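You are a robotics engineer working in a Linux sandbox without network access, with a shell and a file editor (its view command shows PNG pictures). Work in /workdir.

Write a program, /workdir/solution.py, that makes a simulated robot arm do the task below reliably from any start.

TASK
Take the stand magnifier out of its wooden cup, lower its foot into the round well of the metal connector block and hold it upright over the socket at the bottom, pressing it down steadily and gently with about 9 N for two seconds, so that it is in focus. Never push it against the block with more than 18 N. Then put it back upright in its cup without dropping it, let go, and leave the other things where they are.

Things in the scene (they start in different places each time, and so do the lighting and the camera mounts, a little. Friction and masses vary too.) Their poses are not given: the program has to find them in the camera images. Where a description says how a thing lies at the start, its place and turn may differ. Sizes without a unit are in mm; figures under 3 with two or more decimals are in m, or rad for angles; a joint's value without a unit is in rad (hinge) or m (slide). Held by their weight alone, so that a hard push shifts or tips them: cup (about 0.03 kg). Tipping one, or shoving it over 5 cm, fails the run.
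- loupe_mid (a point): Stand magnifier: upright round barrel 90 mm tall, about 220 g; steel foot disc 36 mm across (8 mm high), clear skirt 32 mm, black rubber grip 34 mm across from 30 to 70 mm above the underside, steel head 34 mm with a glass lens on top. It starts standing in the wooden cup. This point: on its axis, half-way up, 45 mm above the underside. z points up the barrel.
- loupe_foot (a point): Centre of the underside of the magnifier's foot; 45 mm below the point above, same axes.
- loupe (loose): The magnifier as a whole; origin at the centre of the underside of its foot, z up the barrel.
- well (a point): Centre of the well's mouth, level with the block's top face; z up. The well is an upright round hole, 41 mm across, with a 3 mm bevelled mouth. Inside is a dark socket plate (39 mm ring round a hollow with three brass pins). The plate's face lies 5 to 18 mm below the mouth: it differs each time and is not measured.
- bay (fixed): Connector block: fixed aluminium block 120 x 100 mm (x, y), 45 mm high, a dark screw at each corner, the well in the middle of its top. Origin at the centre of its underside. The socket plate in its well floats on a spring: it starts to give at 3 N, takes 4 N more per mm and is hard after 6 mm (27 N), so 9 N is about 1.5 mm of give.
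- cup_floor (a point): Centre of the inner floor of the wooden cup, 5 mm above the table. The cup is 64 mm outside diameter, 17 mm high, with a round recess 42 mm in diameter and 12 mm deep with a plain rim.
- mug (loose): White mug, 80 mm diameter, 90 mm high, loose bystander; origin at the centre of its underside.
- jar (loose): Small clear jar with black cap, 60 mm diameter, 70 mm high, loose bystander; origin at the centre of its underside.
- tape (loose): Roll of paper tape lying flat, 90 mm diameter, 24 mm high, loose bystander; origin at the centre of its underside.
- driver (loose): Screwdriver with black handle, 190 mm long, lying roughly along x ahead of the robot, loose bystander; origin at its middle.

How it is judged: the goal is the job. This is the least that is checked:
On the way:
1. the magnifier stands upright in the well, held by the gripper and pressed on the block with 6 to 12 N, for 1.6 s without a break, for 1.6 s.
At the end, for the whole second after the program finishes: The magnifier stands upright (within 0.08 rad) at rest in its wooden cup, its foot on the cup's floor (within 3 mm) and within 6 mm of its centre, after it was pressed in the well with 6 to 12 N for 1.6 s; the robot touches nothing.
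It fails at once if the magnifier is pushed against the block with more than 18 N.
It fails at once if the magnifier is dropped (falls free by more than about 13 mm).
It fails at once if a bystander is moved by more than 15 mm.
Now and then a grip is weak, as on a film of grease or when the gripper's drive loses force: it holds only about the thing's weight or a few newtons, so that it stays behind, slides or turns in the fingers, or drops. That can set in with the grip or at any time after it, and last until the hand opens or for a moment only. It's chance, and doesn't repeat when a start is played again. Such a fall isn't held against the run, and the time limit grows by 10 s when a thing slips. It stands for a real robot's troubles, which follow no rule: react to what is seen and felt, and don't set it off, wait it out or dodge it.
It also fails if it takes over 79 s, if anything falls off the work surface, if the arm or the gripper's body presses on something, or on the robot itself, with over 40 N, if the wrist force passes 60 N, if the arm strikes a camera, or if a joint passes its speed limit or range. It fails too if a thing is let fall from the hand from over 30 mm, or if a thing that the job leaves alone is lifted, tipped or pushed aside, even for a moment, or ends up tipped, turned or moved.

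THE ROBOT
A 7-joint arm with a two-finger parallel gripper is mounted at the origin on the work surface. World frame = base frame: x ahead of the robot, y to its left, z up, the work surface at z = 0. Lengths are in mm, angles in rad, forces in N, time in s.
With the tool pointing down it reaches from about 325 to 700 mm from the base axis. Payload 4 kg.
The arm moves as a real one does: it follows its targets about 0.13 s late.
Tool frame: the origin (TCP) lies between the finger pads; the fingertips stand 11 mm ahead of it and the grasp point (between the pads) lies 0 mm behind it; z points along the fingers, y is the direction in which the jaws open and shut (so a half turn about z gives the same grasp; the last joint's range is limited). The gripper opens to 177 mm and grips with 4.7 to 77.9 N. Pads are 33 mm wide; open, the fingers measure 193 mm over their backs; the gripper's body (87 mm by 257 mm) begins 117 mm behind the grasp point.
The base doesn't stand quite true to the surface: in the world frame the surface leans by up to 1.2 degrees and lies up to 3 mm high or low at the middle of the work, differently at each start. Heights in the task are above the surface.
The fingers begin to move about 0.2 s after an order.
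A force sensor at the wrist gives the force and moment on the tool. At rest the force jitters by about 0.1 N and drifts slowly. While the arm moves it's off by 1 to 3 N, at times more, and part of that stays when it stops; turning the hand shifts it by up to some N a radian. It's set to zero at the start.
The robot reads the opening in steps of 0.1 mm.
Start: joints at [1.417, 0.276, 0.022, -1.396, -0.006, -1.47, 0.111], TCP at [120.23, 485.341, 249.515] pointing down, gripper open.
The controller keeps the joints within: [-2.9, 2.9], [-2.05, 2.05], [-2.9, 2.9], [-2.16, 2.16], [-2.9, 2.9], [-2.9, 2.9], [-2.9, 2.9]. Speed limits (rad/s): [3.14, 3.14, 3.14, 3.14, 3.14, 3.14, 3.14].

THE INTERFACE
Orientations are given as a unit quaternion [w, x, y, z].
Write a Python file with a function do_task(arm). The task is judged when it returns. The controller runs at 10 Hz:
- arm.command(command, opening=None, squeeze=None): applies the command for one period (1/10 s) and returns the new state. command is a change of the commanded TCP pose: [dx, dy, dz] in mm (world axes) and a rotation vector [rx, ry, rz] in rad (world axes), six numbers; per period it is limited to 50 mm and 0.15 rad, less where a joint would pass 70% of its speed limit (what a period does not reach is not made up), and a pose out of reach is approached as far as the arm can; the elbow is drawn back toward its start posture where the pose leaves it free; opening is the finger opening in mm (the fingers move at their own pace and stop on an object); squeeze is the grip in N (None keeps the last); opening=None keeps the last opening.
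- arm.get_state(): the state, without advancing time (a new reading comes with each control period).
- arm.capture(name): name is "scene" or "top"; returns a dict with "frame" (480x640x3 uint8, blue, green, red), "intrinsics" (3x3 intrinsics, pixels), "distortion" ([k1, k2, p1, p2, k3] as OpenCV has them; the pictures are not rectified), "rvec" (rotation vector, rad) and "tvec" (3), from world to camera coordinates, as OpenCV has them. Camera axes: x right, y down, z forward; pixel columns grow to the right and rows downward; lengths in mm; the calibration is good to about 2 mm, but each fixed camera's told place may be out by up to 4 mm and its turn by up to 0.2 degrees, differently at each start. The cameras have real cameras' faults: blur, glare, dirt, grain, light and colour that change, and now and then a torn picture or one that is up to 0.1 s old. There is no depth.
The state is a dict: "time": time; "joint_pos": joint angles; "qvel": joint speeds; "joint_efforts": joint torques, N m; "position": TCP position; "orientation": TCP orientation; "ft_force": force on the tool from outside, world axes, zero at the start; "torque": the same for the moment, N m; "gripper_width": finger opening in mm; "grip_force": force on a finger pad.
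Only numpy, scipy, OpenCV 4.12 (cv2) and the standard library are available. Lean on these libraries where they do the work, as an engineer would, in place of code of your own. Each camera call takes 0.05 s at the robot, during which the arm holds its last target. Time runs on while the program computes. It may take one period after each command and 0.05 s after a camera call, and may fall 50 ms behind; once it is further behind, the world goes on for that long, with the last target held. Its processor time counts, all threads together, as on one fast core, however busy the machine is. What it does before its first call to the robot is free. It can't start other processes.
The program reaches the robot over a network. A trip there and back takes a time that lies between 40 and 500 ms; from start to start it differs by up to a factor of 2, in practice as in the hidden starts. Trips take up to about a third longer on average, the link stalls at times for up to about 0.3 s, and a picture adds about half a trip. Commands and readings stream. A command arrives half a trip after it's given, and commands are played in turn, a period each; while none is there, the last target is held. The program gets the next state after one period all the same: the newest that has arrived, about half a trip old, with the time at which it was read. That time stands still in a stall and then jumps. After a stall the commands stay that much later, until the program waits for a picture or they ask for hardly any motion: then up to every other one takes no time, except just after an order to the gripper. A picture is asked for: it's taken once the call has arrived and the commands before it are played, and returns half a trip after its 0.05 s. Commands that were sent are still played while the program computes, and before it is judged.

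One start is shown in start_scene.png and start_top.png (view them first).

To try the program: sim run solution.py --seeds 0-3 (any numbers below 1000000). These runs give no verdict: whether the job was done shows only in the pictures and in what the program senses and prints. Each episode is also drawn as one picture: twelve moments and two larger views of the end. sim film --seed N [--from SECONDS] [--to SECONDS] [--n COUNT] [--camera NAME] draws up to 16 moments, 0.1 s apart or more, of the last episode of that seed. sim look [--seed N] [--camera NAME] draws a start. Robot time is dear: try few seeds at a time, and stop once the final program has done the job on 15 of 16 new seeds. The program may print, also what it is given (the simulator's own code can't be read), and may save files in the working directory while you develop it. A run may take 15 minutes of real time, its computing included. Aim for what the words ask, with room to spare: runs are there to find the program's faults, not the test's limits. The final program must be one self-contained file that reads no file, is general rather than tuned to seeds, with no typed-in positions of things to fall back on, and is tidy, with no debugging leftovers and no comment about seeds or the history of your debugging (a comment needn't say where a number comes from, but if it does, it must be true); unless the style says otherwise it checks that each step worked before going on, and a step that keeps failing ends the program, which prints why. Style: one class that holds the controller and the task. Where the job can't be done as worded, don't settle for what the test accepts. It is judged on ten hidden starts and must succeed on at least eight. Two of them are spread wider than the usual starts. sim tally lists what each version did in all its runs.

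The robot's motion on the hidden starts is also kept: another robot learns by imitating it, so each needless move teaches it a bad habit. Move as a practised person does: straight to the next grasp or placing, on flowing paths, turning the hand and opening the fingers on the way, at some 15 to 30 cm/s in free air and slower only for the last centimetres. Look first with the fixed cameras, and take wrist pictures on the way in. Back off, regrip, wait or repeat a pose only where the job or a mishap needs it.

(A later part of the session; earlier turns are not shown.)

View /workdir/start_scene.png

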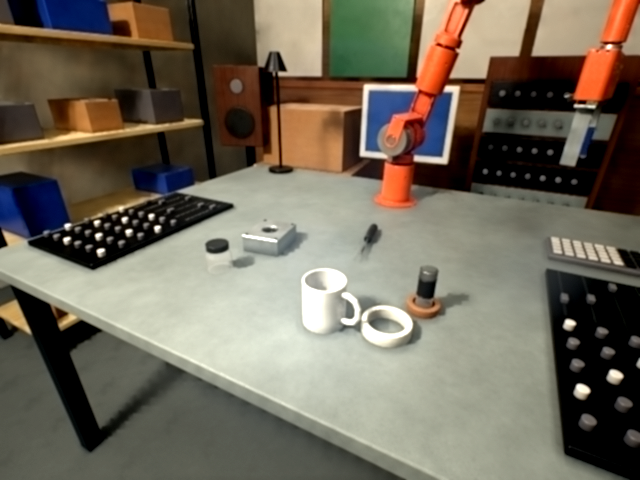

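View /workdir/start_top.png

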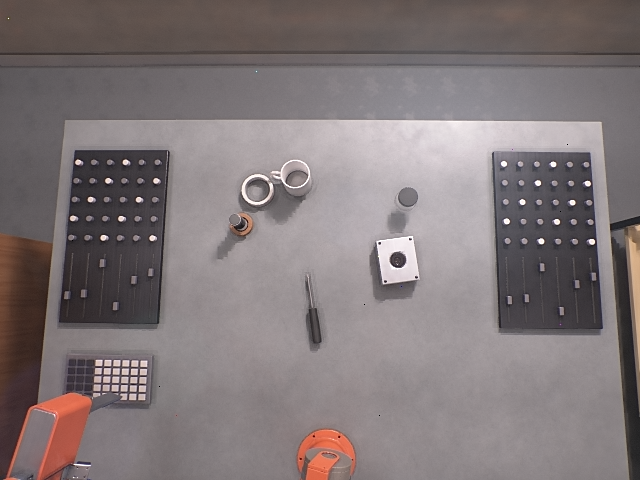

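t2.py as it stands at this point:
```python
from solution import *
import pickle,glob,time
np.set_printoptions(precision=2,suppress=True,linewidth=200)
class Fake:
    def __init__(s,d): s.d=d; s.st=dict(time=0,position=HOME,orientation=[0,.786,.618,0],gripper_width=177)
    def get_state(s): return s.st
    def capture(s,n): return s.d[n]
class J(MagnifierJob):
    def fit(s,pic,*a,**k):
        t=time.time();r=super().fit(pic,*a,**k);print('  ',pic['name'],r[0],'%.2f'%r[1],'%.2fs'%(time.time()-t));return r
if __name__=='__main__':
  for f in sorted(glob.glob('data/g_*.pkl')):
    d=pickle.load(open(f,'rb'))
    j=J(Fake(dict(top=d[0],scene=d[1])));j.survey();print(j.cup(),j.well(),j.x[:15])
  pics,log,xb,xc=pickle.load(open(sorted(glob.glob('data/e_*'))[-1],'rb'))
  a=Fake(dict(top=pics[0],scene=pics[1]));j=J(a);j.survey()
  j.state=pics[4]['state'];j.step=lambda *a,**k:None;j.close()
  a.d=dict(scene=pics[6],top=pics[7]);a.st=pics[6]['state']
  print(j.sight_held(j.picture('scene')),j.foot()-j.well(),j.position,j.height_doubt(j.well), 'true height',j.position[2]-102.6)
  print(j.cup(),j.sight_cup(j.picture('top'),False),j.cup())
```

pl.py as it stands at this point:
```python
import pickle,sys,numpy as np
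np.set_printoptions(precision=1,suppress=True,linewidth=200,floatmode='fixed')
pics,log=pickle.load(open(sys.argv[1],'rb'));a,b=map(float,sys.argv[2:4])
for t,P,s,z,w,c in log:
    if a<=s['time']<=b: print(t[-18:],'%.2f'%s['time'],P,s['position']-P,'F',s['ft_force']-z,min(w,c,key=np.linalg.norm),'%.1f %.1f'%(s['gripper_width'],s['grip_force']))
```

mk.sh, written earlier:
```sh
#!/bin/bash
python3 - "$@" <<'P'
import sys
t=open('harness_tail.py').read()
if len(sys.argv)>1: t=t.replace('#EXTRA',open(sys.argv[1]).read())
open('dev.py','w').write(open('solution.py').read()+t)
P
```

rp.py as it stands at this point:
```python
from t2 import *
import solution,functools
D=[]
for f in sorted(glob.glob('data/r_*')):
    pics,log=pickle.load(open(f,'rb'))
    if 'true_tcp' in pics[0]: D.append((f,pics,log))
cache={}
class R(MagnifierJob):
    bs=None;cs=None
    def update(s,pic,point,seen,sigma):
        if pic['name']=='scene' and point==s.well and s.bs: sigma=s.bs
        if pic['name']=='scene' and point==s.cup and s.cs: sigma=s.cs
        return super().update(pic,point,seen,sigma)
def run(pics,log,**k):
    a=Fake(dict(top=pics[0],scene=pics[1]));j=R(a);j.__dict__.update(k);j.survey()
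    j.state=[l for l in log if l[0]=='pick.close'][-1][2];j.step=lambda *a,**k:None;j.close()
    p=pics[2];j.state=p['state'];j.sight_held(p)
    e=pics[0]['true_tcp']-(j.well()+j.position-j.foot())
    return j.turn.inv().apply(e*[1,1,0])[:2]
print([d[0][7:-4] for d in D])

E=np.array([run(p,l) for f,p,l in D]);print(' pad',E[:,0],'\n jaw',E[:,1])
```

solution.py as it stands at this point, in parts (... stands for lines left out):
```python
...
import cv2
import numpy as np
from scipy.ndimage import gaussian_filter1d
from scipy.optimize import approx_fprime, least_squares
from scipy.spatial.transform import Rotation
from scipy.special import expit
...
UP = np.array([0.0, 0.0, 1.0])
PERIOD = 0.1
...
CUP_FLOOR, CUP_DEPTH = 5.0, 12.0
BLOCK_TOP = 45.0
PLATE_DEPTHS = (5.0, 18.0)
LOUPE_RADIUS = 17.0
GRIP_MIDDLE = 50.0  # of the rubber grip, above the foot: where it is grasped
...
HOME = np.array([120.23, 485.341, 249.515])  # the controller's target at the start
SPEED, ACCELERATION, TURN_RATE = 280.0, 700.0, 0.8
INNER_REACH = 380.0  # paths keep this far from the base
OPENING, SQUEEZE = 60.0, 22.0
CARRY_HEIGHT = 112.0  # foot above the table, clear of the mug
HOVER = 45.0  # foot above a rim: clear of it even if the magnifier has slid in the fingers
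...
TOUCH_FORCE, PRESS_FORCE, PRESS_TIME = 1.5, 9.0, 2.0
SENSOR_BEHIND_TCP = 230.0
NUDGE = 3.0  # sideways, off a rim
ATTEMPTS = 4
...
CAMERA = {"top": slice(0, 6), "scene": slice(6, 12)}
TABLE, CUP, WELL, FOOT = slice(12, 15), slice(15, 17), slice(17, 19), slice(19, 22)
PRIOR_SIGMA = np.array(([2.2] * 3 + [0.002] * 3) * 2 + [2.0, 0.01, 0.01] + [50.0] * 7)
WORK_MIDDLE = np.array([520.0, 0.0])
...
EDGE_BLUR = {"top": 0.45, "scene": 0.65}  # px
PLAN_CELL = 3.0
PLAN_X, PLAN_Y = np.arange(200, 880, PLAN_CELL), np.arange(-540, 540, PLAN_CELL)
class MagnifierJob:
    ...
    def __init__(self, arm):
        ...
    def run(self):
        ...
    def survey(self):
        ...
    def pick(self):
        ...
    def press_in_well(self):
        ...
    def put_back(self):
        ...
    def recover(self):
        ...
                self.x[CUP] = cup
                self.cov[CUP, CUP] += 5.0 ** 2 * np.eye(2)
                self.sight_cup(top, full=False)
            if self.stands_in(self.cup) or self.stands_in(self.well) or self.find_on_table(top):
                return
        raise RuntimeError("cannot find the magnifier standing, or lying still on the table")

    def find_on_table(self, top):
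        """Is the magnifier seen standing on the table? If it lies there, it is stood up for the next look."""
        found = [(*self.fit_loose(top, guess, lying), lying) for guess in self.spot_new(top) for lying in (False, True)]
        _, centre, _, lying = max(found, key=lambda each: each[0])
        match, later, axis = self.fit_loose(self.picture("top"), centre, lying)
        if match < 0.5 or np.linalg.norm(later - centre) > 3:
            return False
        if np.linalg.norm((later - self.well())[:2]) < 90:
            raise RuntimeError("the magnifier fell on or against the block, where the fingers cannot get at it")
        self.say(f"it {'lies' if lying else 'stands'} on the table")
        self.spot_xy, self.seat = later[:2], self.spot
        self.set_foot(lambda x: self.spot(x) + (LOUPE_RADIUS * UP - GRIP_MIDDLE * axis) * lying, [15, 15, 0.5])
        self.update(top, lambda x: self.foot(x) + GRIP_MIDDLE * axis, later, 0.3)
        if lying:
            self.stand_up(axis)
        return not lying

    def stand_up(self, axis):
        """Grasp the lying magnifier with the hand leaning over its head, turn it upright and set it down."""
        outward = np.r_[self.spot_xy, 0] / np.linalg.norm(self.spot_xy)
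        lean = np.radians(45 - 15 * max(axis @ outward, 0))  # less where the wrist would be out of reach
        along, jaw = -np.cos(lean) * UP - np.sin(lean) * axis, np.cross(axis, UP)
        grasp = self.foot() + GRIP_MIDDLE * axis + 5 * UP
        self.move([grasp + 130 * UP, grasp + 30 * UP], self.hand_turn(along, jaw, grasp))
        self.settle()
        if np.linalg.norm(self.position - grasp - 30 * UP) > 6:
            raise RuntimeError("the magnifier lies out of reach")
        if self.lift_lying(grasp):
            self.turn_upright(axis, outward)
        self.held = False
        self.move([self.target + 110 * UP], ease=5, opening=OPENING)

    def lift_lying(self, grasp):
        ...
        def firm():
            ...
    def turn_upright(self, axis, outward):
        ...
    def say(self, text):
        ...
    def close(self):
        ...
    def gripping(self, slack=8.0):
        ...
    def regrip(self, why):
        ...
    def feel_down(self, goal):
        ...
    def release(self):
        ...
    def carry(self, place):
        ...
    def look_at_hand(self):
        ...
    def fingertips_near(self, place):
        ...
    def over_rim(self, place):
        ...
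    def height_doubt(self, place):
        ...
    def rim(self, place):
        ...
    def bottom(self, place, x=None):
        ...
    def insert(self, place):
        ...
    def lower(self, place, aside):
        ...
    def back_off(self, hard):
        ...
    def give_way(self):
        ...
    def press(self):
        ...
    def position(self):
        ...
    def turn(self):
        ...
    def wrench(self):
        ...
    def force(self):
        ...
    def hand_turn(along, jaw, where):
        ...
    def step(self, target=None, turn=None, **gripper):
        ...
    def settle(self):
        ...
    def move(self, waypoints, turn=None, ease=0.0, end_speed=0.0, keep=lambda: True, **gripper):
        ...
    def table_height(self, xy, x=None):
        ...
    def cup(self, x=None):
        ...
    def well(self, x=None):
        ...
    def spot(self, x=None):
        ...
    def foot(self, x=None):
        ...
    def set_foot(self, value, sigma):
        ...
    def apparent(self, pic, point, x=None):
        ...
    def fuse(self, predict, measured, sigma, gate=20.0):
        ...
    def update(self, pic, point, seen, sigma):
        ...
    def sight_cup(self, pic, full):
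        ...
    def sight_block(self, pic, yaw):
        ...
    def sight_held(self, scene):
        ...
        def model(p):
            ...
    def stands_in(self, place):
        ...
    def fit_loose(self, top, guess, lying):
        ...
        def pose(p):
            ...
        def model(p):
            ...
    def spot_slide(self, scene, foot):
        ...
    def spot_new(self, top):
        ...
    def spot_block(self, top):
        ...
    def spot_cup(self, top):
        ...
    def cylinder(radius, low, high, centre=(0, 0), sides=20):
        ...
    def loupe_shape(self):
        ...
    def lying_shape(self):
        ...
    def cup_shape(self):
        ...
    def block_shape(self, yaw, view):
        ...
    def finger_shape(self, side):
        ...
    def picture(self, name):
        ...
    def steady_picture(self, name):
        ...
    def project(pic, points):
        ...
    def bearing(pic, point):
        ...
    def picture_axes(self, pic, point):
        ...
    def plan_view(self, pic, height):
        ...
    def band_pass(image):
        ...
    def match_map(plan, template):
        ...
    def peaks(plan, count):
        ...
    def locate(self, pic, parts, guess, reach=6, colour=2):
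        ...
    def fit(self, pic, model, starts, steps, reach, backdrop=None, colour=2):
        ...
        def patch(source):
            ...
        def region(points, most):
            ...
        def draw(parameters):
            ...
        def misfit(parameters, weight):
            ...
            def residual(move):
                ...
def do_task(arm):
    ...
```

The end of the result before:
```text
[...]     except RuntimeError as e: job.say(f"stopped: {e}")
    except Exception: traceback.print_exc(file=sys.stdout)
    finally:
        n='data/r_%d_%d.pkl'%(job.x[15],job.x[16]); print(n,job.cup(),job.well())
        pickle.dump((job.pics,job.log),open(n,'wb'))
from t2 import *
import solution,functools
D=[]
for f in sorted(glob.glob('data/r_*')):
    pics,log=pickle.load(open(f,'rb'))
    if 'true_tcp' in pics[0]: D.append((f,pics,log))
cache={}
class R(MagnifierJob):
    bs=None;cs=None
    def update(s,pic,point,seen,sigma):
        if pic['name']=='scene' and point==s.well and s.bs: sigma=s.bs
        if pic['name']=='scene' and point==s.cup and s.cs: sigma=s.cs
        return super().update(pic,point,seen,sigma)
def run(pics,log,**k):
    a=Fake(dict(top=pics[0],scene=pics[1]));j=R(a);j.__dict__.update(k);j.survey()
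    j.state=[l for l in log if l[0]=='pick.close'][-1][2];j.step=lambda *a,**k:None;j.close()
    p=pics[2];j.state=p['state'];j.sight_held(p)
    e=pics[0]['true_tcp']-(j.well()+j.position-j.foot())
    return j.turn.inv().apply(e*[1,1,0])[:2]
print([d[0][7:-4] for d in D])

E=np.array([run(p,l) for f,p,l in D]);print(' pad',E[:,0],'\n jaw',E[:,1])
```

```bash
cd /workdir && cat > t9.py <<'P'
from t2 import *
import sys
np.set_printoptions(precision=2,suppress=True)
pics,log=pickle.load(open(sys.argv[1],'rb'))
a=Fake(dict(top=pics[0],scene=pics[3]));j=MagnifierJob(a)
tops=[p for p in pics if p['name']=='top']
j.first_top=dict(tops[0],frame=np.median([t['frame'] for t in tops[:3]],axis=0).astype(np.uint8))
for t in tops[3:9]:
    j.x=t['x'];j.state=t['state'];print('t',t['state']['time'])
    for g in j.spot_new(t):
        print('  ',g,[ (round(r[0],2),r[1]) for r in (j.fit_loose(t,g,l) for l in (False,True))])
px=j.project(t,j.spot_new(t)[0])[0].astype(int)
cv2.imwrite('t.png',np.hstack([cv2.resize(q['frame'][px[1]-50:px[1]+50,px[0]-50:px[0]+50],None,fx=5,fy=5) for q in (tops[0],t)]))
P
python3 t9.py data/r_461_245.pkl; python3 - <<'P'
import pickle,numpy as np
np.set_printoptions(precision=2,suppress=True,linewidth=200)
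pics,log=pickle.load(open('/workdir/data/r_639_273.pkl','rb'))
for l in log[-45::4]: print(l[0],l[1],np.array(l[2]['position']),np.array(l[2]['joint_pos']))
P
```

View /workdir/t.png

```text
t 12.3833
   [569. -75.  17.] [(np.float64(0.4), array([561.5 , -72.99,  48.77])), (np.float64(0.75), array([569.96, -75.58,  15.77]))]
   [392.   0.  17.] [(np.float64(0.23), array([397.77,  -0.46,  48.66])), (np.float64(0.48), array([392.42,   2.69,  15.66]))]
   [ 515. -102.   17.] [(np.float64(0.36), array([506.45, -98.6 ,  48.51])), (np.float64(0.17), array([ 516.42, -100.58,   15.51]))]
t 13.7667
   [569. -75.  17.] [(np.float64(0.4), array([561.54, -72.99,  48.77])), (np.float64(0.74), array([569.97, -75.62,  15.77]))]
   [392.   0.  17.] [(np.float64(0.23), array([398.82,  -0.22,  48.66])), (np.float64(0.48), array([392.43,   2.69,  15.66]))]
   [ 515. -102.   17.] [(np.float64(0.36), array([506.43, -98.65,  48.51])), (np.float64(0.17), array([ 516.41, -100.69,   15.51]))]
t 34.5583
   [392.   0.  17.] [(np.float64(0.22), array([398.57,  -0.34,  48.65])), (np.float64(0.48), array([392.38,   2.69,  15.65]))]
   [554. -78.  17.] [(np.float64(0.25), array([563.28, -72.66,  48.71])), (np.float64(0.37), array([547.94, -82.39,  15.71]))]
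   [434. 207.  17.] [(np.float64(-0.53), array([423.44, 193.72,  49.72])), (np.float64(0.16), array([424.75, 195.62,  16.72]))]
t 36.1083
   [392.   0.  17.] [(np.float64(0.22), array([398.92,  -0.28,  48.65])), (np.float64(0.48), array([392.65,   2.6 ,  15.65]))]
   [554. -78.  17.] [(np.float64(0.26), array([563.26, -72.66,  48.71])), (np.float64(0.37), array([547.96, -82.41,  15.71]))]
   [434. 207.  17.] [(np.float64(-0.56), array([423.37, 193.72,  49.72])), (np.float64(0.26), array([427.84, 191.52,  16.72]))]
t 36.4417
   [392.   0.  17.] [(np.float64(0.22), array([397.99,  -0.58,  48.65])), (np.float64(0.48), array([392.47,   2.7 ,  15.65]))]
   [554. -78.  17.] [(np.float64(0.26), array([563.33, -72.62,  48.71])), (np.float64(0.37), array([547.92, -82.42,  15.71]))]
   [434. 207.  17.] [(np.float64(-0.58), array([423.41, 193.67,  49.72])), (np.float64(0.19), array([424.58, 195.95,  16.72]))]
t 38.0583
   [392.   0.  17.] [(np.float64(0.22), array([398.68,  -0.37,  48.65])), (np.float64(0.47), array([392.65,   2.63,  15.65]))]
   [554. -78.  17.] [(np.float64(0.26), array([563.32, -72.62,  48.71])), (np.float64(0.38), array([547.94, -82.42,  15.71]))]
   [434. 207.  17.] [(np.float64(-0.54), array([423.5 , 193.64,  49.72])), (np.float64(0.21), array([427.15, 192.68,  16.72]))]
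move.step [ 346.73 -196.62  191.65] [ 308.23 -275.14  205.54] [-0.58  0.01 -0.11 -1.83  0.11 -1.15 -0.01]
move.step [ 377.95 -131.27  180.44] [ 345.55 -195.81  191.59] [-0.5  -0.13 -0.11 -2.03  0.27 -0.96 -0.36]
move.step [409.17 -65.92 169.22] [ 377.52 -129.2   179.81] [-0.37 -0.16 -0.17 -2.13  0.49 -0.83 -0.79]
move.step [440.39  -0.59 157.9 ] [409.6  -63.32 169.86] [ 0.11 -0.1  -0.55 -2.16  0.7  -0.72 -1.17]
move.step [460.26  41.   116.53] [439.88  -1.77 158.5 ] [ 0.41  0.03 -0.78 -2.16  1.01 -0.69 -1.56]
move.step [460.48  41.46  58.39] [450.76  42.31 112.14] [ 0.62  0.51 -1.19 -2.16  1.52 -1.08 -2.02]
settle.step [460.48  41.46  50.78] [465.47  35.31  70.22] [ 0.52  0.92 -1.34 -2.16  1.75 -1.48 -2.18]
settle.step [460.48  41.46  50.78] [468.52  34.56  64.38] [ 0.51  0.95 -1.34 -2.16  1.78 -1.51 -2.19]
settle.step [460.48  41.46  50.78] [468.61  34.6   64.06] [ 0.51  0.95 -1.34 -2.16  1.78 -1.51 -2.19]
settle.step [460.48  41.46  50.78] [468.65  34.61  64.06] [ 0.51  0.95 -1.34 -2.16  1.78 -1.51 -2.19]
settle.step [460.48  41.46  50.78] [468.65  34.61  64.06] [ 0.51  0.95 -1.34 -2.16  1.78 -1.51 -2.19]
settle.step [460.48  41.46  50.78] [468.65  34.61  64.06] [ 0.51  0.95 -1.34 -2.16  1.78 -1.51 -2.19]
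```

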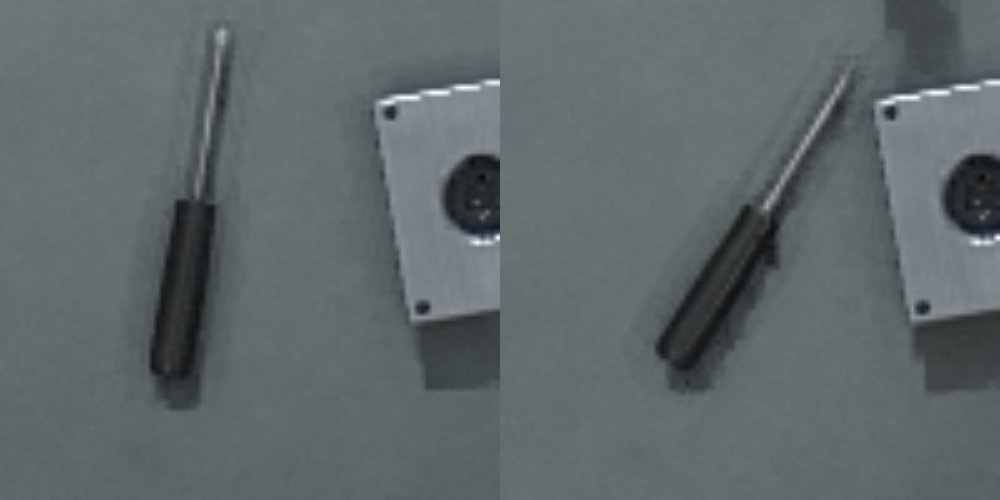

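```bash
cd /workdir && python3 - <<'P'
s=open('solution.py').read()
a=s.index('    def find_on_table(self, top):')
b=s.index('    def stand_up(self, axis):')
new='''    def find_on_table(self, top):
        """Is the magnifier seen standing on the table? If it lies there, it is stood up for the next look."""
        guesses = self.spot_new(top)
        match, centre, _ = max((self.fit_loose(top, guess, lying=True) for guess in guesses), key=lambda each: each[0])
        scene = self.picture("scene")
        for guess in guesses:  # from above it is faint when it stands, so the scene camera has the say
            _, middle, _ = self.fit_loose(top, guess, lying=False)
            seen, upright_match = self.locate(scene, self.loupe_shape()[1:], middle - GRIP_MIDDLE * UP, colour=1)
            if upright_match > 0.4:
                self.note_on_table(top, middle, UP)
                return self.update(scene, self.foot, seen, 0.4)
        _, later, axis = self.fit_loose(self.picture("top"), centre, lying=True)
        if match > 0.5 and np.linalg.norm(later - centre) < 3:
            self.note_on_table(top, later, axis)
            self.stand_up(axis)
        return False

    def note_on_table(self, top, middle, axis):
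        """Take in where the top camera saw the middle of the magnifier's grip."""
        if np.linalg.norm((middle - self.well())[:2]) < 90:
            raise RuntimeError("the magnifier fell on or against the block, where the fingers cannot get at it")
        lying = axis[2] < 0.5
        self.say(f"it {'lies' if lying else 'stands'} on the table")
        self.spot_xy, self.seat = middle[:2], self.spot
        self.set_foot(lambda x: self.spot(x) + (LOUPE_RADIUS * UP - GRIP_MIDDLE * axis) * lying, [15, 15, 0.5])
        self.update(top, lambda x: self.foot(x) + GRIP_MIDDLE * axis, middle, 0.3 if lying else 0.5)

'''
s=s[:a]+new+s[b:]
s=s.replace("45 - 15 * max(axis @ outward, 0)","45 - 15 * abs(axis @ outward)")
open('solution.py','w').write(s)
P
cat > t9.py <<'P'
from t2 import *
import sys
np.set_printoptions(precision=2,suppress=True)
for f in sorted(glob.glob('data/r_*')):
  pics,log=pickle.load(open(f,'rb'))
  tops=[p for p in pics if p['name']=='top']
  late=[i for i,p in enumerate(pics) if p['name']=='top' and i>3 and not p['held'] and abs(p['state']['position'][1])>380 and p['state']['time']>6]
  if not late: continue
  print(f)
  a=Fake(dict(top=pics[0],scene=pics[3]));j=MagnifierJob(a);j.first_top=tops[0];last=-9
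  for i in late:
    t=pics[i]
    if t['state']['time']-last<8: continue
    last=t['state']['time']
    sc=[p for p in pics[i:] if p['name']=='scene']
    if not sc: continue
    j.x=t['x'];j.state=t['state'];print(' t',last)
    for g in j.spot_new(t):
        m,mid,_=j.fit_loose(t,g,False)
        seen,um=j.locate(sc[0],j.loupe_shape()[1:],mid-50*UP,colour=1)
        print('    ',g,'lying %.2f'%j.fit_loose(t,g,True)[0],'stand %.2f scene %.2f'%(m,um),mid,seen-mid+50*UP)
P
python3 t9.py
```

```text
data/r_439_69.pkl
 t 12.0417
     [389.  18.  17.] lying 0.58 stand 0.28 scene 0.18 [400.55   4.19  49.56] [-5.12 12.62  3.88]
     [476. -96.  17.] lying 0.74 stand 0.44 scene 0.10 [ 485.67 -104.05   49.78] [-5.5   9.11 14.86]
     [317. -66.  17.] lying 0.29 stand -0.09 scene 0.48 [307.03 -79.22  49.61] [  8.53 -18.69   6.52]
data/r_461_245.pkl
 t 12.3833
     [569. -75.  17.] lying 0.75 stand 0.40 scene 0.47 [561.41 -72.89  48.77] [-12.5   20.61  10.16]
     [392.   0.  17.] lying 0.47 stand 0.23 scene 0.16 [398.32  -0.94  48.66] [-1.19  3.   -3.71]
     [ 515. -102.   17.] lying 0.16 stand 0.35 scene 0.60 [505.88 -93.52  48.51] [ -8.42  14.31 -14.75]
 t 34.5583
     [392.   0.  17.] lying 0.47 stand 0.22 scene 0.16 [398.33  -0.9   48.65] [-1.13  2.87 -3.75]
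     [554. -78.  17.] lying 0.36 stand 0.24 scene 0.68 [563.31 -72.63  48.71] [ 1.29 -2.13 -4.33]
     [434. 207.  17.] lying 0.18 stand -0.39 scene 0.14 [427.31 191.5   49.72] [  2.53 -15.48  10.46]
data/r_488_-230.pkl
 t 12.325
     [602.  21.  17.] lying 0.75 stand 0.33 scene 0.15 [596.25  13.62  50.19] [  5.46 -10.13  11.  ]
     [ 443. -255.   17.] lying 0.49 stand 0.60 scene 0.10 [ 427.09 -224.67   51.99] [ 10.79 -14.85 -17.04]
     [ 470. -189.   17.] lying 0.17 stand -0.08 scene 0.22 [ 460.77 -166.67   51.57] [ -7.07  10.37 -15.23]
data/r_545_236.pkl
 t 11.5583
     [ 611. -117.   17.] lying 0.83 stand 0.44 scene 0.37 [ 600.92 -110.4    50.62] [-9.54 13.36 13.6 ]
     [347. -18.  17.] lying -0.14 stand 0.24 scene 0.08 [338.35 -32.75  50.12] [-2.15  5.22  2.62]
     [ 359. -351.   17.] lying 0.11 stand 0.03 scene 0.28 [ 364.34 -343.81   53.87] [-15.35  19.43  -3.07]
data/r_562_-158.pkl
 t 11.6083
     [551.  66.  17.] lying 0.63 stand 0.30 scene 0.16 [551.81  61.39  51.62] [-3.52  8.97 13.27]
     [ 521. -138.   17.] lying 0.17 stand 0.24 scene 0.14 [ 499.9  -142.72   51.89] [  6.83 -10.52  12.28]
     [ 551. -204.   17.] lying 0.23 stand 0.48 scene 0.18 [ 529.4  -203.95   52.01] [ -8.99  11.73 -16.13]
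data/r_596_210.pkl
 t 12.0417
     [506. -75.  17.] lying 0.70 stand 0.42 scene 0.18 [508.66 -66.65  49.83] [-5.7   9.68  8.43]
     [617. 213.  17.] lying 0.34 stand 0.42 scene 0.16 [593.48 201.34  48.33] [-2.82 11.59  1.98]
     [605. 165.  17.] lying 0.20 stand 0.01 scene 0.14 [608.18 150.12  48.57] [ 1.01 -3.05 -8.16]
data/r_639_273.pkl
 t 13.0667
     [461.  36.  17.] lying 0.79 stand 0.51 scene 0.21 [459.31  41.54  48.84] [ -1.34   3.4  -17.04]
     [392. -24.  17.] lying 0.55 stand 0.23 scene 0.59 [404.25 -23.09  50.12] [-8.68 19.39 19.06]
     [467. -51.  17.] lying 0.31 stand 0.11 scene 0.15 [454.13 -54.19  50.09] [ -7.22  13.95 -15.96]
```

```bash
cd /workdir && python3 - <<'P'
s=open('solution.py').read()
a=s.index('        scene = self.picture("scene")\n        for guess in guesses:')
b=s.index('    def note_on_table(')
new='''        if match > 0.6:
            _, later, axis = self.fit_loose(self.picture("top"), centre, lying=True)
            if np.linalg.norm(later - centre) < 3:  # it has stopped rolling
                self.note_on_table(top, later, axis)
                self.stand_up(axis)
            return False
        for guess in guesses:  # from above it is faint when it stands, so the scene camera has the say
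            _, middle, _ = self.fit_loose(top, guess, lying=False)
            self.spot_xy = (2 * middle - self.apparent(top, middle))[:2]
            if self.stands_in(self.spot):
                self.note_on_table(top, middle, UP)
                return True
        return False

'''
s=s[:a]+new+s[b:]
open('solution.py','w').write(s)
P
python3 -c "import solution" && awk 'length>120' solution.py; ./mk.sh drop.py; sim run dev.py --seeds 61-62
```

```text
seed 61: ran (63.83 s, 2.44 s of it while the program computed)
  peaks (forces smoothed over 0.04 s; joint_speed as a share of its limit): {'wrist_N': 5.37, 'joint_speed': 0.54}
  printed:
       FORCED DROP
      7.2 s: looking for the magnifier
     14.1 s: it lies on the table
       touch 28.8 spot True [0.5  0.16 2.16] [-0.57 -0.43  2.26] doubt 7.5
     37.0 s: it stands on the table
       touch 46.4 well True [-0.31 -0.13 -1.47] [ 0.12 -0.21  1.87] doubt 3.3
     47.1 s: on the rim of the well: moving off it
       touch 49.8 well True [ 2.91 -0.85 -1.93] [0.05 0.07 2.47] doubt 3.3
     53.5 s: the magnifier slides in the fingers: gripping anew
     55.1 s: looking for the magnifier
     62.3 s: stopped: the magnifier fell on or against the block, where the fingers cannot get at it
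    data/r_461_245.pkl [461.42 245.34   5.51] [ 423.57 -121.16   43.38]
seed 62: ran (61.98 s, 1.81 s of it while the program computed)
  peaks (forces smoothed over 0.04 s; joint_speed as a share of its limit): {'wrist_N': 6.84, 'joint_speed': 0.31}
  printed:
       FORCED DROP
      7.9 s: looking for the magnifier
     14.2 s: it lies on the table
       touch 27.3 spot True [ 0.01 -0.13  6.91] [-0.66  0.71  1.84] doubt 8.4
     36.3 s: it stands on the table
       touch 47.5 well True [ -0.08  -0.01 -14.88] [0.24 0.25 3.71] doubt 3.2
     49.9 s: pressed with 9.3 N for 2.0 s
       touch 58.5 cup True [0.1  0.07 0.12] [-0.49  0.01  2.3 ] doubt 4.3
     60.6 s: the magnifier is back in its cup
    data/r_639_275.pkl [639.36 275.54  -0.91] [ 455.94 -217.13   48.19]
seed 61 drawn, picture: /workdir/pics/film_44_61.png
seed 62 drawn, picture: /workdir/pics/film_44_62.png
2 run
```

View /workdir/pics/film_44_61.png

```bash
cd /workdir && python3 pl.py data/r_461_245.pkl 45.5 55.5
```

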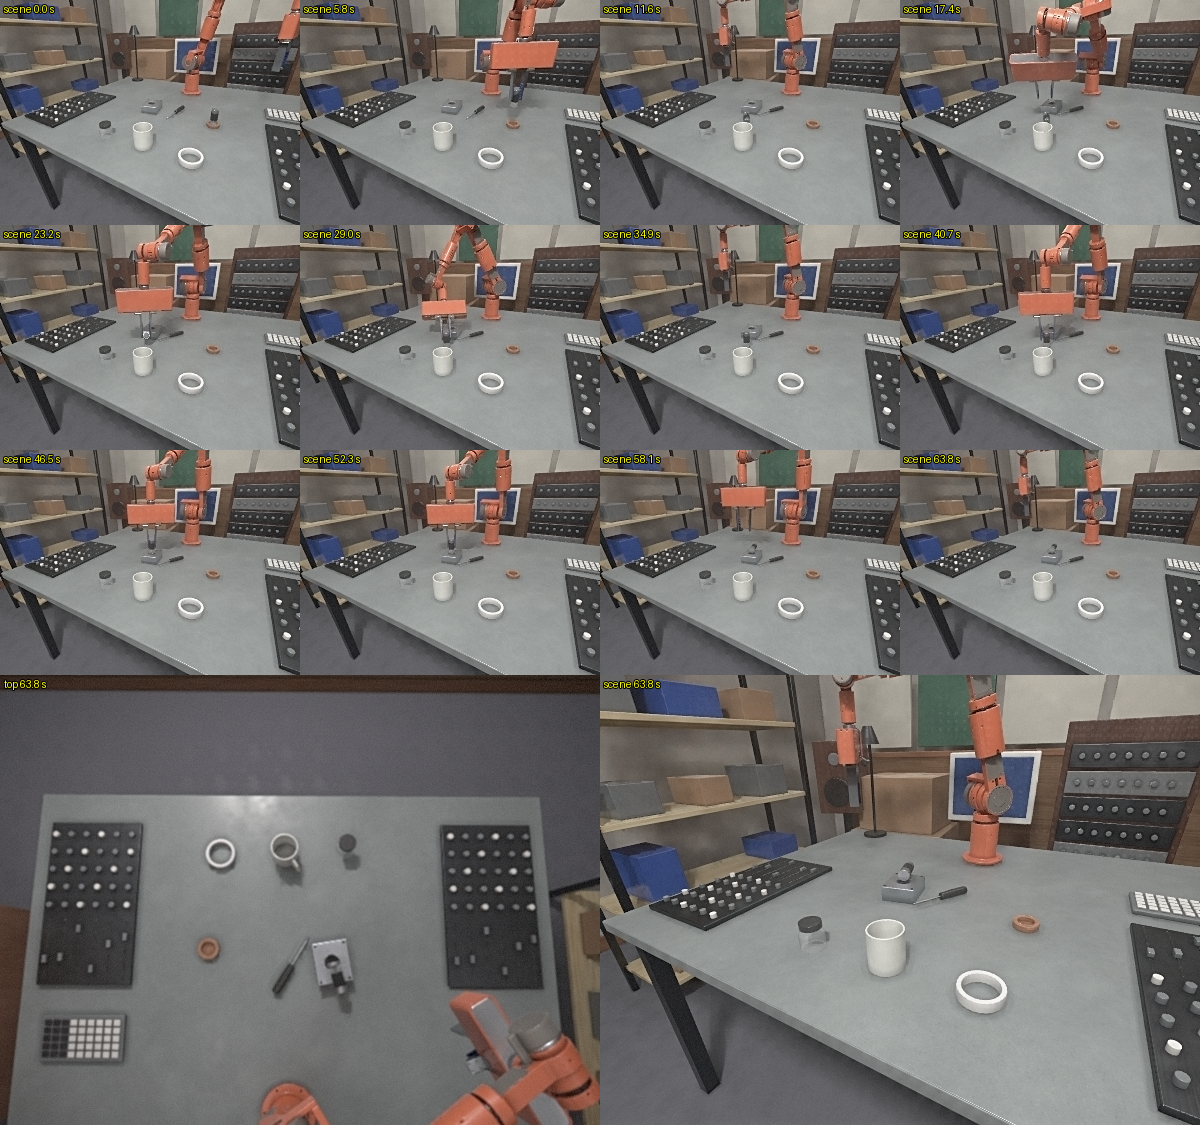

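```text
lower.step 45.55 [ 421.0 -121.6   92.7] [ 0.0 -0.0  0.8] F [0.1 0.4 0.7] [-0.0  0.0  1.1] 33.3 22.0
lower.step 45.66 [ 421.0 -121.6   92.3] [ 0.0 -0.0  0.9] F [-0.0  0.1  0.1] [-0.0 -0.0  0.8] 33.3 22.0
lower.step 45.75 [ 421.0 -121.6   91.9] [ 0.0 -0.0  0.9] F [ 0.3 -0.0  0.4] [-0.0 -0.0  0.4] 33.3 22.0
lower.step 45.85 [ 421.0 -121.6   91.6] [ 0.0 -0.0  0.9] F [ 0.1 -0.2  0.4] [-0.0 -0.0  0.1] 33.3 22.0
lower.step 45.93 [ 421.0 -121.6   91.2] [0.0 0.0 0.9] F [ 0.1  0.1 -0.2] [-0.0  0.0 -0.3] 33.3 22.0
lower.step 46.05 [ 421.0 -121.6   90.9] [0.0 0.0 0.8] F [-0.2  0.1  0.1] [-0.0  0.0 -0.7] 33.3 22.0
lower.step 46.16 [ 421.0 -121.6   90.5] [0.0 0.0 0.9] F [-0.1  0.0 -0.2] [-0.0  0.0 -1.1] 33.3 22.0
lower.step 46.25 [ 421.0 -121.6   90.1] [-0.0 -0.0  1.0] F [0.1 0.3 0.8] [-0.1 -0.0 -1.3] 33.3 22.0
lower.step 46.36 [ 421.0 -121.6   89.8] [-0.2 -0.1  1.1] F [ 0.1 -0.2  1.9] [-0.3 -0.1 -1.5] 33.3 22.0
back_off.step 46.46 [ 421.0 -121.6   94.9] [-0.4 -0.2 -4.3] F [ 0.2 -0.3  2.9] [-0.5 -0.2 -1.8] 33.3 22.0
back_off.step 46.54 [ 421.0 -121.6   94.9] [-0.4 -0.2 -4.6] F [ 0.6 -0.3  1.7] [-0.5 -0.2 -2.0] 33.3 22.0
back_off.step 46.66 [ 421.0 -121.6   94.9] [-0.5 -0.1 -4.5] F [ 0.2 -0.6 -0.6] [-0.6 -0.1 -1.9] 33.3 22.0
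settle.step 46.76 [ 421.0 -121.6   94.9] [-1.6  0.5 -3.4] F [-0.1 -0.1  0.4] [-1.8  0.6 -0.9] 33.3 22.0
settle.step 46.86 [ 421.0 -121.6   94.9] [-0.8  0.4 -2.1] F [-0.3 -0.5 -0.3] [-1.0  0.4  0.4] 33.3 22.0
settle.step 46.95 [ 421.0 -121.6   94.9] [-0.4  0.2 -1.3] F [ 0.1 -0.2 -0.2] [-0.5  0.2  1.2] 33.3 22.0
settle.step 47.06 [ 421.0 -121.6   94.9] [-0.2  0.1 -0.7] F [-0.1 -0.2 -0.3] [-0.3  0.2  1.8] 33.3 22.0
move.step 47.15 [ 422.8 -122.1   94.9] [-1.9  0.6 -0.4] F [-0.1  0.2 -0.1] [-0.1  0.1  2.1] 33.3 22.0
move.step 47.25 [ 424.0 -122.4   94.9] [-2.9  0.9 -0.1] F [-0.2  0.2 -0.2] [0.0 0.0 2.4] 33.3 22.0
settle.step 47.35 [ 424.0 -122.4   94.9] [-1.5  0.6  0.9] F [ 0.1 -0.2  0.2] [ 1.5 -0.3  3.5] 33.3 22.0
settle.step 47.44 [ 424.0 -122.4   94.9] [0.1 0.3 1.6] F [ 0.2 -0.1 -0.4] [ 3.2 -0.6  4.2] 33.3 22.0
settle.step 47.54 [ 424.0 -122.4   94.9] [0.4 0.1 1.3] F [-0.5  0.0 -0.4] [ 3.4 -0.7  3.8] 33.3 22.0
lower.step 47.66 [ 424.0 -122.4   94.9] [ 0.2 -0.1  0.7] F [-0.0  0.4 -0.0] [ 3.2 -0.9  3.3] 33.3 22.0
lower.step 47.75 [ 424.0 -122.4   94.4] [ 0.1 -0.1  0.9] F [-0.1  0.3 -0.1] [ 3.0 -1.0  3.0] 33.3 22.0
lower.step 47.86 [ 424.0 -122.4   94.1] [ 0.0 -0.1  1.0] F [0.0 0.4 0.3] [ 2.9 -0.9  2.7] 33.3 22.0
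lower.step 47.95 [ 424.0 -122.4   93.9] [-0.1 -0.0  1.0] F [ 0.3  0.0 -0.1] [ 2.8 -0.9  2.4] 33.3 22.0
lower.step 48.05 [ 424.0 -122.4   93.6] [-0.3  0.0  1.0] F [-0.1  0.0  0.1] [ 2.6 -0.8  2.1] 33.3 22.0
lower.step 48.15 [ 424.0 -122.4   93.3] [-0.3  0.1  1.0] F [-0.6 -0.1  0.1] [ 2.5 -0.8  1.9] 33.3 22.0
lower.step 48.17 [ 424.0 -122.4   93.1] [-0.2  0.0  1.2] F [0.1 0.1 0.4] [ 2.6 -0.8  1.9] 33.3 22.0
lower.step 48.17 [ 424.0 -122.4   93.0] [-0.2  0.0  1.2] F [0.0 0.1 0.3] [ 2.6 -0.8  1.9] 33.3 22.0
lower.step 48.45 [ 424.0 -122.4   93.0] [ 0.8 -0.1  0.9] F [ 0.1  0.2 -0.5] [ 3.8 -1.0  1.5] 33.3 22.0
lower.step 48.56 [ 424.0 -122.4   92.6] [ 1.0 -0.2  1.2] F [ 0.1 -0.4  0.0] [ 4.0 -1.0  1.4] 33.3 22.0
lower.step 48.65 [ 424.0 -122.4   92.5] [ 1.0 -0.2  1.1] F [-0.1 -0.2 -0.3] [ 4.0 -1.0  1.3] 33.3 22.0
lower.step 48.75 [ 424.0 -122.4   92.4] [ 0.6 -0.1  0.9] F [ 0.3  0.4 -0.3] [ 3.5 -0.9  0.9] 33.3 22.0
lower.step 48.86 [ 424.0 -122.4   92.1] [ 0.3 -0.1  0.8] F [-0.0  0.7 -0.5] [ 3.2 -0.9  0.5] 33.3 22.0
lower.step 48.96 [ 424.0 -122.4   91.6] [ 0.2 -0.0  1.0] F [-0.0  0.4 -0.6] [ 3.1 -0.9  0.2] 33.3 22.0
lower.step 49.05 [ 424.0 -122.4   91.4] [ 0.1 -0.0  1.1] F [0.3 0.4 0.2] [ 3.0 -0.9  0.1] 33.3 22.0
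lower.step 49.15 [ 424.0 -122.4   91.2] [ 0.1 -0.0  0.9] F [-0.4 -0.1  0.1] [ 3.0 -0.9 -0.3] 33.3 22.0
lower.step 49.25 [ 424.0 -122.4   90.9] [ 0.0 -0.0  0.9] F [-0.1 -0.5 -0.0] [ 3.0 -0.8 -0.7] 33.3 22.0
lower.step 49.35 [ 424.0 -122.4   90.5] [ 0.0 -0.0  1.0] F [ 0.1 -0.3  0.1] [ 2.9 -0.8 -0.9] 33.3 22.0
lower.step 49.45 [ 424.0 -122.4   90.2] [ 0.0 -0.0  1.0] F [ 0.1 -0.2  0.5] [ 2.9 -0.8 -1.2] 33.3 22.0
lower.step 49.55 [ 424.0 -122.4   90.0] [ 0.0 -0.0  0.9] F [ 0.2 -0.3  0.1] [ 2.9 -0.8 -1.5] 33.3 22.0
lower.step 49.63 [ 424.0 -122.4   89.7] [0.0 0.0 1.0] F [ 0.6 -0.4  0.4] [ 2.9 -0.8 -1.8] 33.3 22.0
lower.step 49.75 [ 424.0 -122.4   89.4] [-0.0 -0.0  1.1] F [0.0 0.1 2.5] [ 2.9 -0.8 -1.9] 33.3 22.0
back_off.step 49.85 [ 424.0 -122.4   94.5] [-0.1 -0.0 -4.1] F [ 0.2 -0.1  3.6] [ 2.8 -0.9 -2.0] 33.3 22.0
back_off.step 49.95 [ 424.0 -122.4   94.5] [-0.3 -0.1 -4.4] F [-0.3 -0.2  4.1] [ 2.6 -0.9 -2.3] 33.3 22.0
back_off.step 50.03 [ 424.0 -122.4   94.5] [-0.4 -0.1 -4.5] F [ 0.1 -0.2  2.3] [ 2.5 -1.0 -2.5] 33.3 22.0
back_off.step 50.15 [ 424.0 -122.4   94.5] [-1.3  0.2 -4.4] F [0.1 0.3 0.0] [ 1.5 -0.6 -2.3] 33.3 22.0
settle.step 50.25 [ 424.0 -122.4   94.5] [-2.4  0.6 -3.3] F [-0.7  0.5  0.1] [ 0.2 -0.2 -1.2] 33.3 22.0
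settle.step 50.35 [ 424.0 -122.4   94.5] [-1.3  0.3 -2.0] F [ 0.2 -0.4 -0.2] [ 1.4 -0.5  0.0] 33.3 22.0
settle.step 50.45 [ 424.0 -122.4   94.5] [-0.2  0.1 -1.1] F [ 0.8 -0.4  0.0] [ 2.7 -0.7  0.9] 33.3 22.0
settle.step 50.56 [ 424.0 -122.4   94.5] [-0.1  0.1 -0.6] F [ 0.2 -0.4 -0.1] [ 2.8 -0.8  1.4] 33.3 22.0
press.step 50.65 [ 424.0 -122.4   94.1] [-0.0  0.0  0.0] F [ 0.4 -0.3 -0.2] [ 1.5 -0.5  1.5] 33.3 22.0
press.step 50.75 [ 424.0 -122.4   93.7] [-0.0  0.0  0.6] F [ 0.4 -0.5  0.2] [ 1.5 -0.6  1.7] 33.3 22.0
press.step 50.85 [ 424.0 -122.4   93.3] [-0.0 -0.0  1.1] F [ 0.1 -0.5  0.1] [ 1.5 -0.6  1.7] 33.3 22.0
press.step 50.95 [ 424.0 -122.4   92.9] [-0.0 -0.0  1.5] F [ 0.2 -0.4  0.1] [ 1.5 -0.6  1.7] 33.3 22.0
press.step 51.05 [ 424.0 -122.4   92.5] [-0.0 -0.0  1.9] F [-0.0 -0.3 -0.0] [ 1.5 -0.6  1.7] 33.3 22.0
press.step 51.16 [ 424.0 -122.4   92.1] [ 0.0 -0.1  2.3] F [ 0.2 -0.4  0.2] [ 1.6 -0.7  1.7] 33.3 22.0
press.step 51.25 [ 424.0 -122.4   91.7] [ 0.7 -0.1  2.7] F [-0.3 -0.2  0.0] [ 2.4 -0.7  1.7] 33.3 22.0
press.step 51.35 [ 424.0 -122.4   91.3] [ 1.3 -0.2  3.1] F [-0.4  0.1 -0.1] [ 3.0 -0.8  1.7] 33.3 22.0
press.step 51.44 [ 424.0 -122.4   90.9] [ 1.7 -0.3  3.3] F [ 0.4 -0.5  0.0] [ 3.5 -0.9  1.5] 33.3 22.0
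press.step 51.55 [ 424.0 -122.4   90.5] [ 1.0 -0.2  2.5] F [-0.0 -0.1  0.1] [ 2.7 -0.8  0.4] 33.3 22.0
press.step 51.66 [ 424.0 -122.4   91.1] [ 0.6 -0.1  0.9] F [ 0.5 -0.2  0.2] [ 2.2 -0.7 -0.6] 33.3 22.0
press.step 51.74 [ 424.0 -122.4   91.5] [ 0.4 -0.0 -0.1] F [-0.0 -0.9  0.4] [ 1.9 -0.6 -1.2] 33.3 22.0
press.step 51.85 [ 424.0 -122.4   91.1] [ 0.1 -0.0 -0.1] F [-0.3 -0.1  0.3] [ 1.7 -0.6 -1.7] 33.3 22.0
press.step 51.95 [ 424.0 -122.4   90.7] [ 0.1 -0.0  0.3] F [-0.3 -0.2  0.4] [ 1.7 -0.6 -1.7] 33.3 22.0
press.step 52.06 [ 424.0 -122.4   90.3] [ 0.1 -0.0  0.7] F [ 0.1 -0.2  0.2] [ 1.7 -0.6 -1.7] 33.3 22.0
press.step 52.16 [ 424.0 -122.4   89.9] [ 0.1 -0.0  1.1] F [-0.1 -0.3  0.4] [ 1.7 -0.6 -1.7] 33.3 22.0
press.step 52.25 [ 424.0 -122.4   89.5] [ 0.1 -0.1  1.5] F [-0.1 -0.4  0.4] [ 1.7 -0.6 -1.7] 33.3 22.0
press.step 52.36 [ 424.0 -122.4   89.1] [-0.1 -0.0  1.5] F [-0.1 -0.0  0.2] [ 1.4 -0.6 -2.1] 33.3 22.0
press.step 52.45 [ 424.0 -122.4   88.7] [-0.0  0.0  1.4] F [ 0.4 -0.2  0.4] [ 1.5 -0.5 -2.6] 33.3 22.0
press.step 52.55 [ 424.0 -122.4   88.3] [-0.1  0.0  1.7] F [0.2 0.1 3.2] [ 1.4 -0.6 -2.7] 33.3 22.0
press.step 52.64 [ 424.0 -122.4   87.9] [-0.2 -0.0  1.8] F [ 0.0 -0.2  3.7] [ 1.3 -0.6 -3.0] 33.3 22.0
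press.step 52.76 [ 424.0 -122.4   87.7] [-0.3 -0.1  1.4] F [0.3 0.1 3.4] [ 1.2 -0.7 -3.6] 33.3 22.0
press.step 52.85 [ 424.0 -122.4   88.2] [-0.3 -0.1  0.3] F [ 0.4 -0.3  3.4] [ 1.2 -0.7 -4.1] 33.3 22.0
press.step 52.94 [ 424.0 -122.4   88.0] [-0.3 -0.1  0.1] F [ 0.3 -0.2  3.8] [ 1.2 -0.6 -4.5] 33.3 22.0
press.step 53.03 [ 424.0 -122.4   87.7] [-0.2 -0.0  0.2] F [ 0.1 -0.1  3.0] [ 1.3 -0.6 -4.8] 33.3 22.0
press.step 53.16 [ 424.0 -122.4   87.3] [-0.2 -0.0  0.6] F [ 0.2 -0.5  2.9] [ 1.3 -0.6 -4.8] 33.3 22.0
press.step 53.25 [ 424.0 -122.4   86.9] [-0.2 -0.0  1.0] F [ 0.0 -0.6  2.7] [ 1.3 -0.6 -4.8] 33.3 22.0
press.step 53.36 [ 424.0 -122.4   86.5] [-0.2  0.0  1.3] F [-0.1 -0.2  3.7] [ 1.3 -0.6 -4.8] 33.3 22.0
press.step 53.45 [ 424.0 -122.4   86.1] [-0.2  0.0  1.4] F [-0.5  0.1  3.4] [ 1.3 -0.6 -5.2] 33.3 22.0
release.step 53.54 [ 424.0 -122.4   88.0] [-0.2  0.0 -0.9] F [-0.2 -0.4  3.4] [ 1.3 -0.6 -5.6] 33.3 22.0
release.step 53.66 [ 424.0 -122.4   88.0] [-0.1  0.0 -1.4] F [-0.5  0.1  3.9] [ 1.3 -0.6 -5.6] 33.3 22.0
release.step 53.74 [ 424.0 -122.4   88.0] [-0.1  0.1 -1.6] F [ 0.0 -0.5  2.7] [ 1.3 -0.6 -5.6] 33.3 22.0
release.step 53.84 [ 424.0 -122.4   88.0] [-0.1  0.1 -1.6] F [ 0.1 -0.6  2.7] [ 1.3 -0.6 -5.6] 33.3 22.0
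release.step 53.95 [ 424.0 -122.4   88.0] [-0.4  0.2 -1.6] F [ 0.2 -0.1  2.0] [ 1.3 -0.6 -5.6] 47.2 0.0
move.step 54.06 [ 424.9 -121.7   88.4] [-1.8 -0.4 -2.0] F [ 0.2 -0.3  1.8] [ 1.3 -0.6 -5.0] 58.6 0.0
pick.step 54.15 [ 424.9 -121.7   88.4] [-1.9 -0.3 -2.0] F [-0.1 -0.1  1.5] [ 1.3 -0.6 -5.0] 59.8 0.0
close.step 54.26 [ 424.9 -121.7   88.4] [-1.9 -0.3 -1.8] F [-0.1 -0.4  1.3] [ 1.3 -0.6 -5.0] 60.0 0.0
close.step 54.35 [ 424.9 -121.7   88.4] [-0.8 -0.2 -1.2] F [-0.5 -0.2  1.6] [ 1.3 -0.6 -5.0] 60.0 0.0
close.step 54.45 [ 424.9 -121.7   88.4] [ 0.3 -0.3 -0.8] F [ 0.9 -0.3  1.4] [ 1.3 -0.6 -5.0] 60.0 0.0
close.step 54.55 [ 424.9 -121.7   88.4] [ 0.1 -0.2 -0.6] F [-0.1 -0.3  1.6] [ 1.3 -0.6 -5.0] 59.7 0.0
close.step 54.66 [ 424.9 -121.7   88.4] [ 0.1 -0.1 -0.3] F [-0.1 -0.3  1.4] [ 1.3 -0.6 -5.0] 44.6 0.0
close.step 54.76 [ 424.9 -121.7   88.4] [ 0.1 -0.1 -0.2] F [ 0.2 -0.5  1.0] [ 1.3 -0.6 -5.0] 25.3 0.0
close.step 54.85 [ 424.9 -121.7   88.4] [ 0.0 -0.1 -0.1] F [ 0.1 -0.6  1.2] [ 1.3 -0.6 -5.0] 7.3 0.0
close.step 54.95 [ 424.9 -121.7   88.4] [ 0.0 -0.1 -0.1] F [ 0.3 -0.3  1.4] [ 1.3 -0.6 -5.0] 0.9 0.0
close.step 55.05 [ 424.9 -121.7   88.4] [ 0.0 -0.0 -0.0] F [ 0.2 -0.5  1.1] [ 1.3 -0.6 -5.0] 0.4 0.0
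close.step 55.15 [ 424.9 -121.7   88.4] [-0.0 -0.0 -0.0] F [ 0.2 -0.2  1.3] [ 1.3 -0.6 -5.0] 0.4 0.0
recover.step 55.26 [ 424.9 -121.7   88.4] [ 0.0  0.0 -0.0] F [ 0.2 -0.2  1.2] [ 1.3 -0.6 -5.0] 0.4 0.0
move.step 55.36 [ 424.9 -121.7   91.3] [ 0.0  0.0 -2.9] F [ 0.1 -0.7  1.3] [ 1.3 -0.6 -5.0] 0.4 0.0
move.step 55.45 [ 424.9 -121.7   99.8] [  0.0   0.0 -11.5] F [-0.0 -0.6  1.5] [ 1.3 -0.6 -5.0] 0.4 0.0
```

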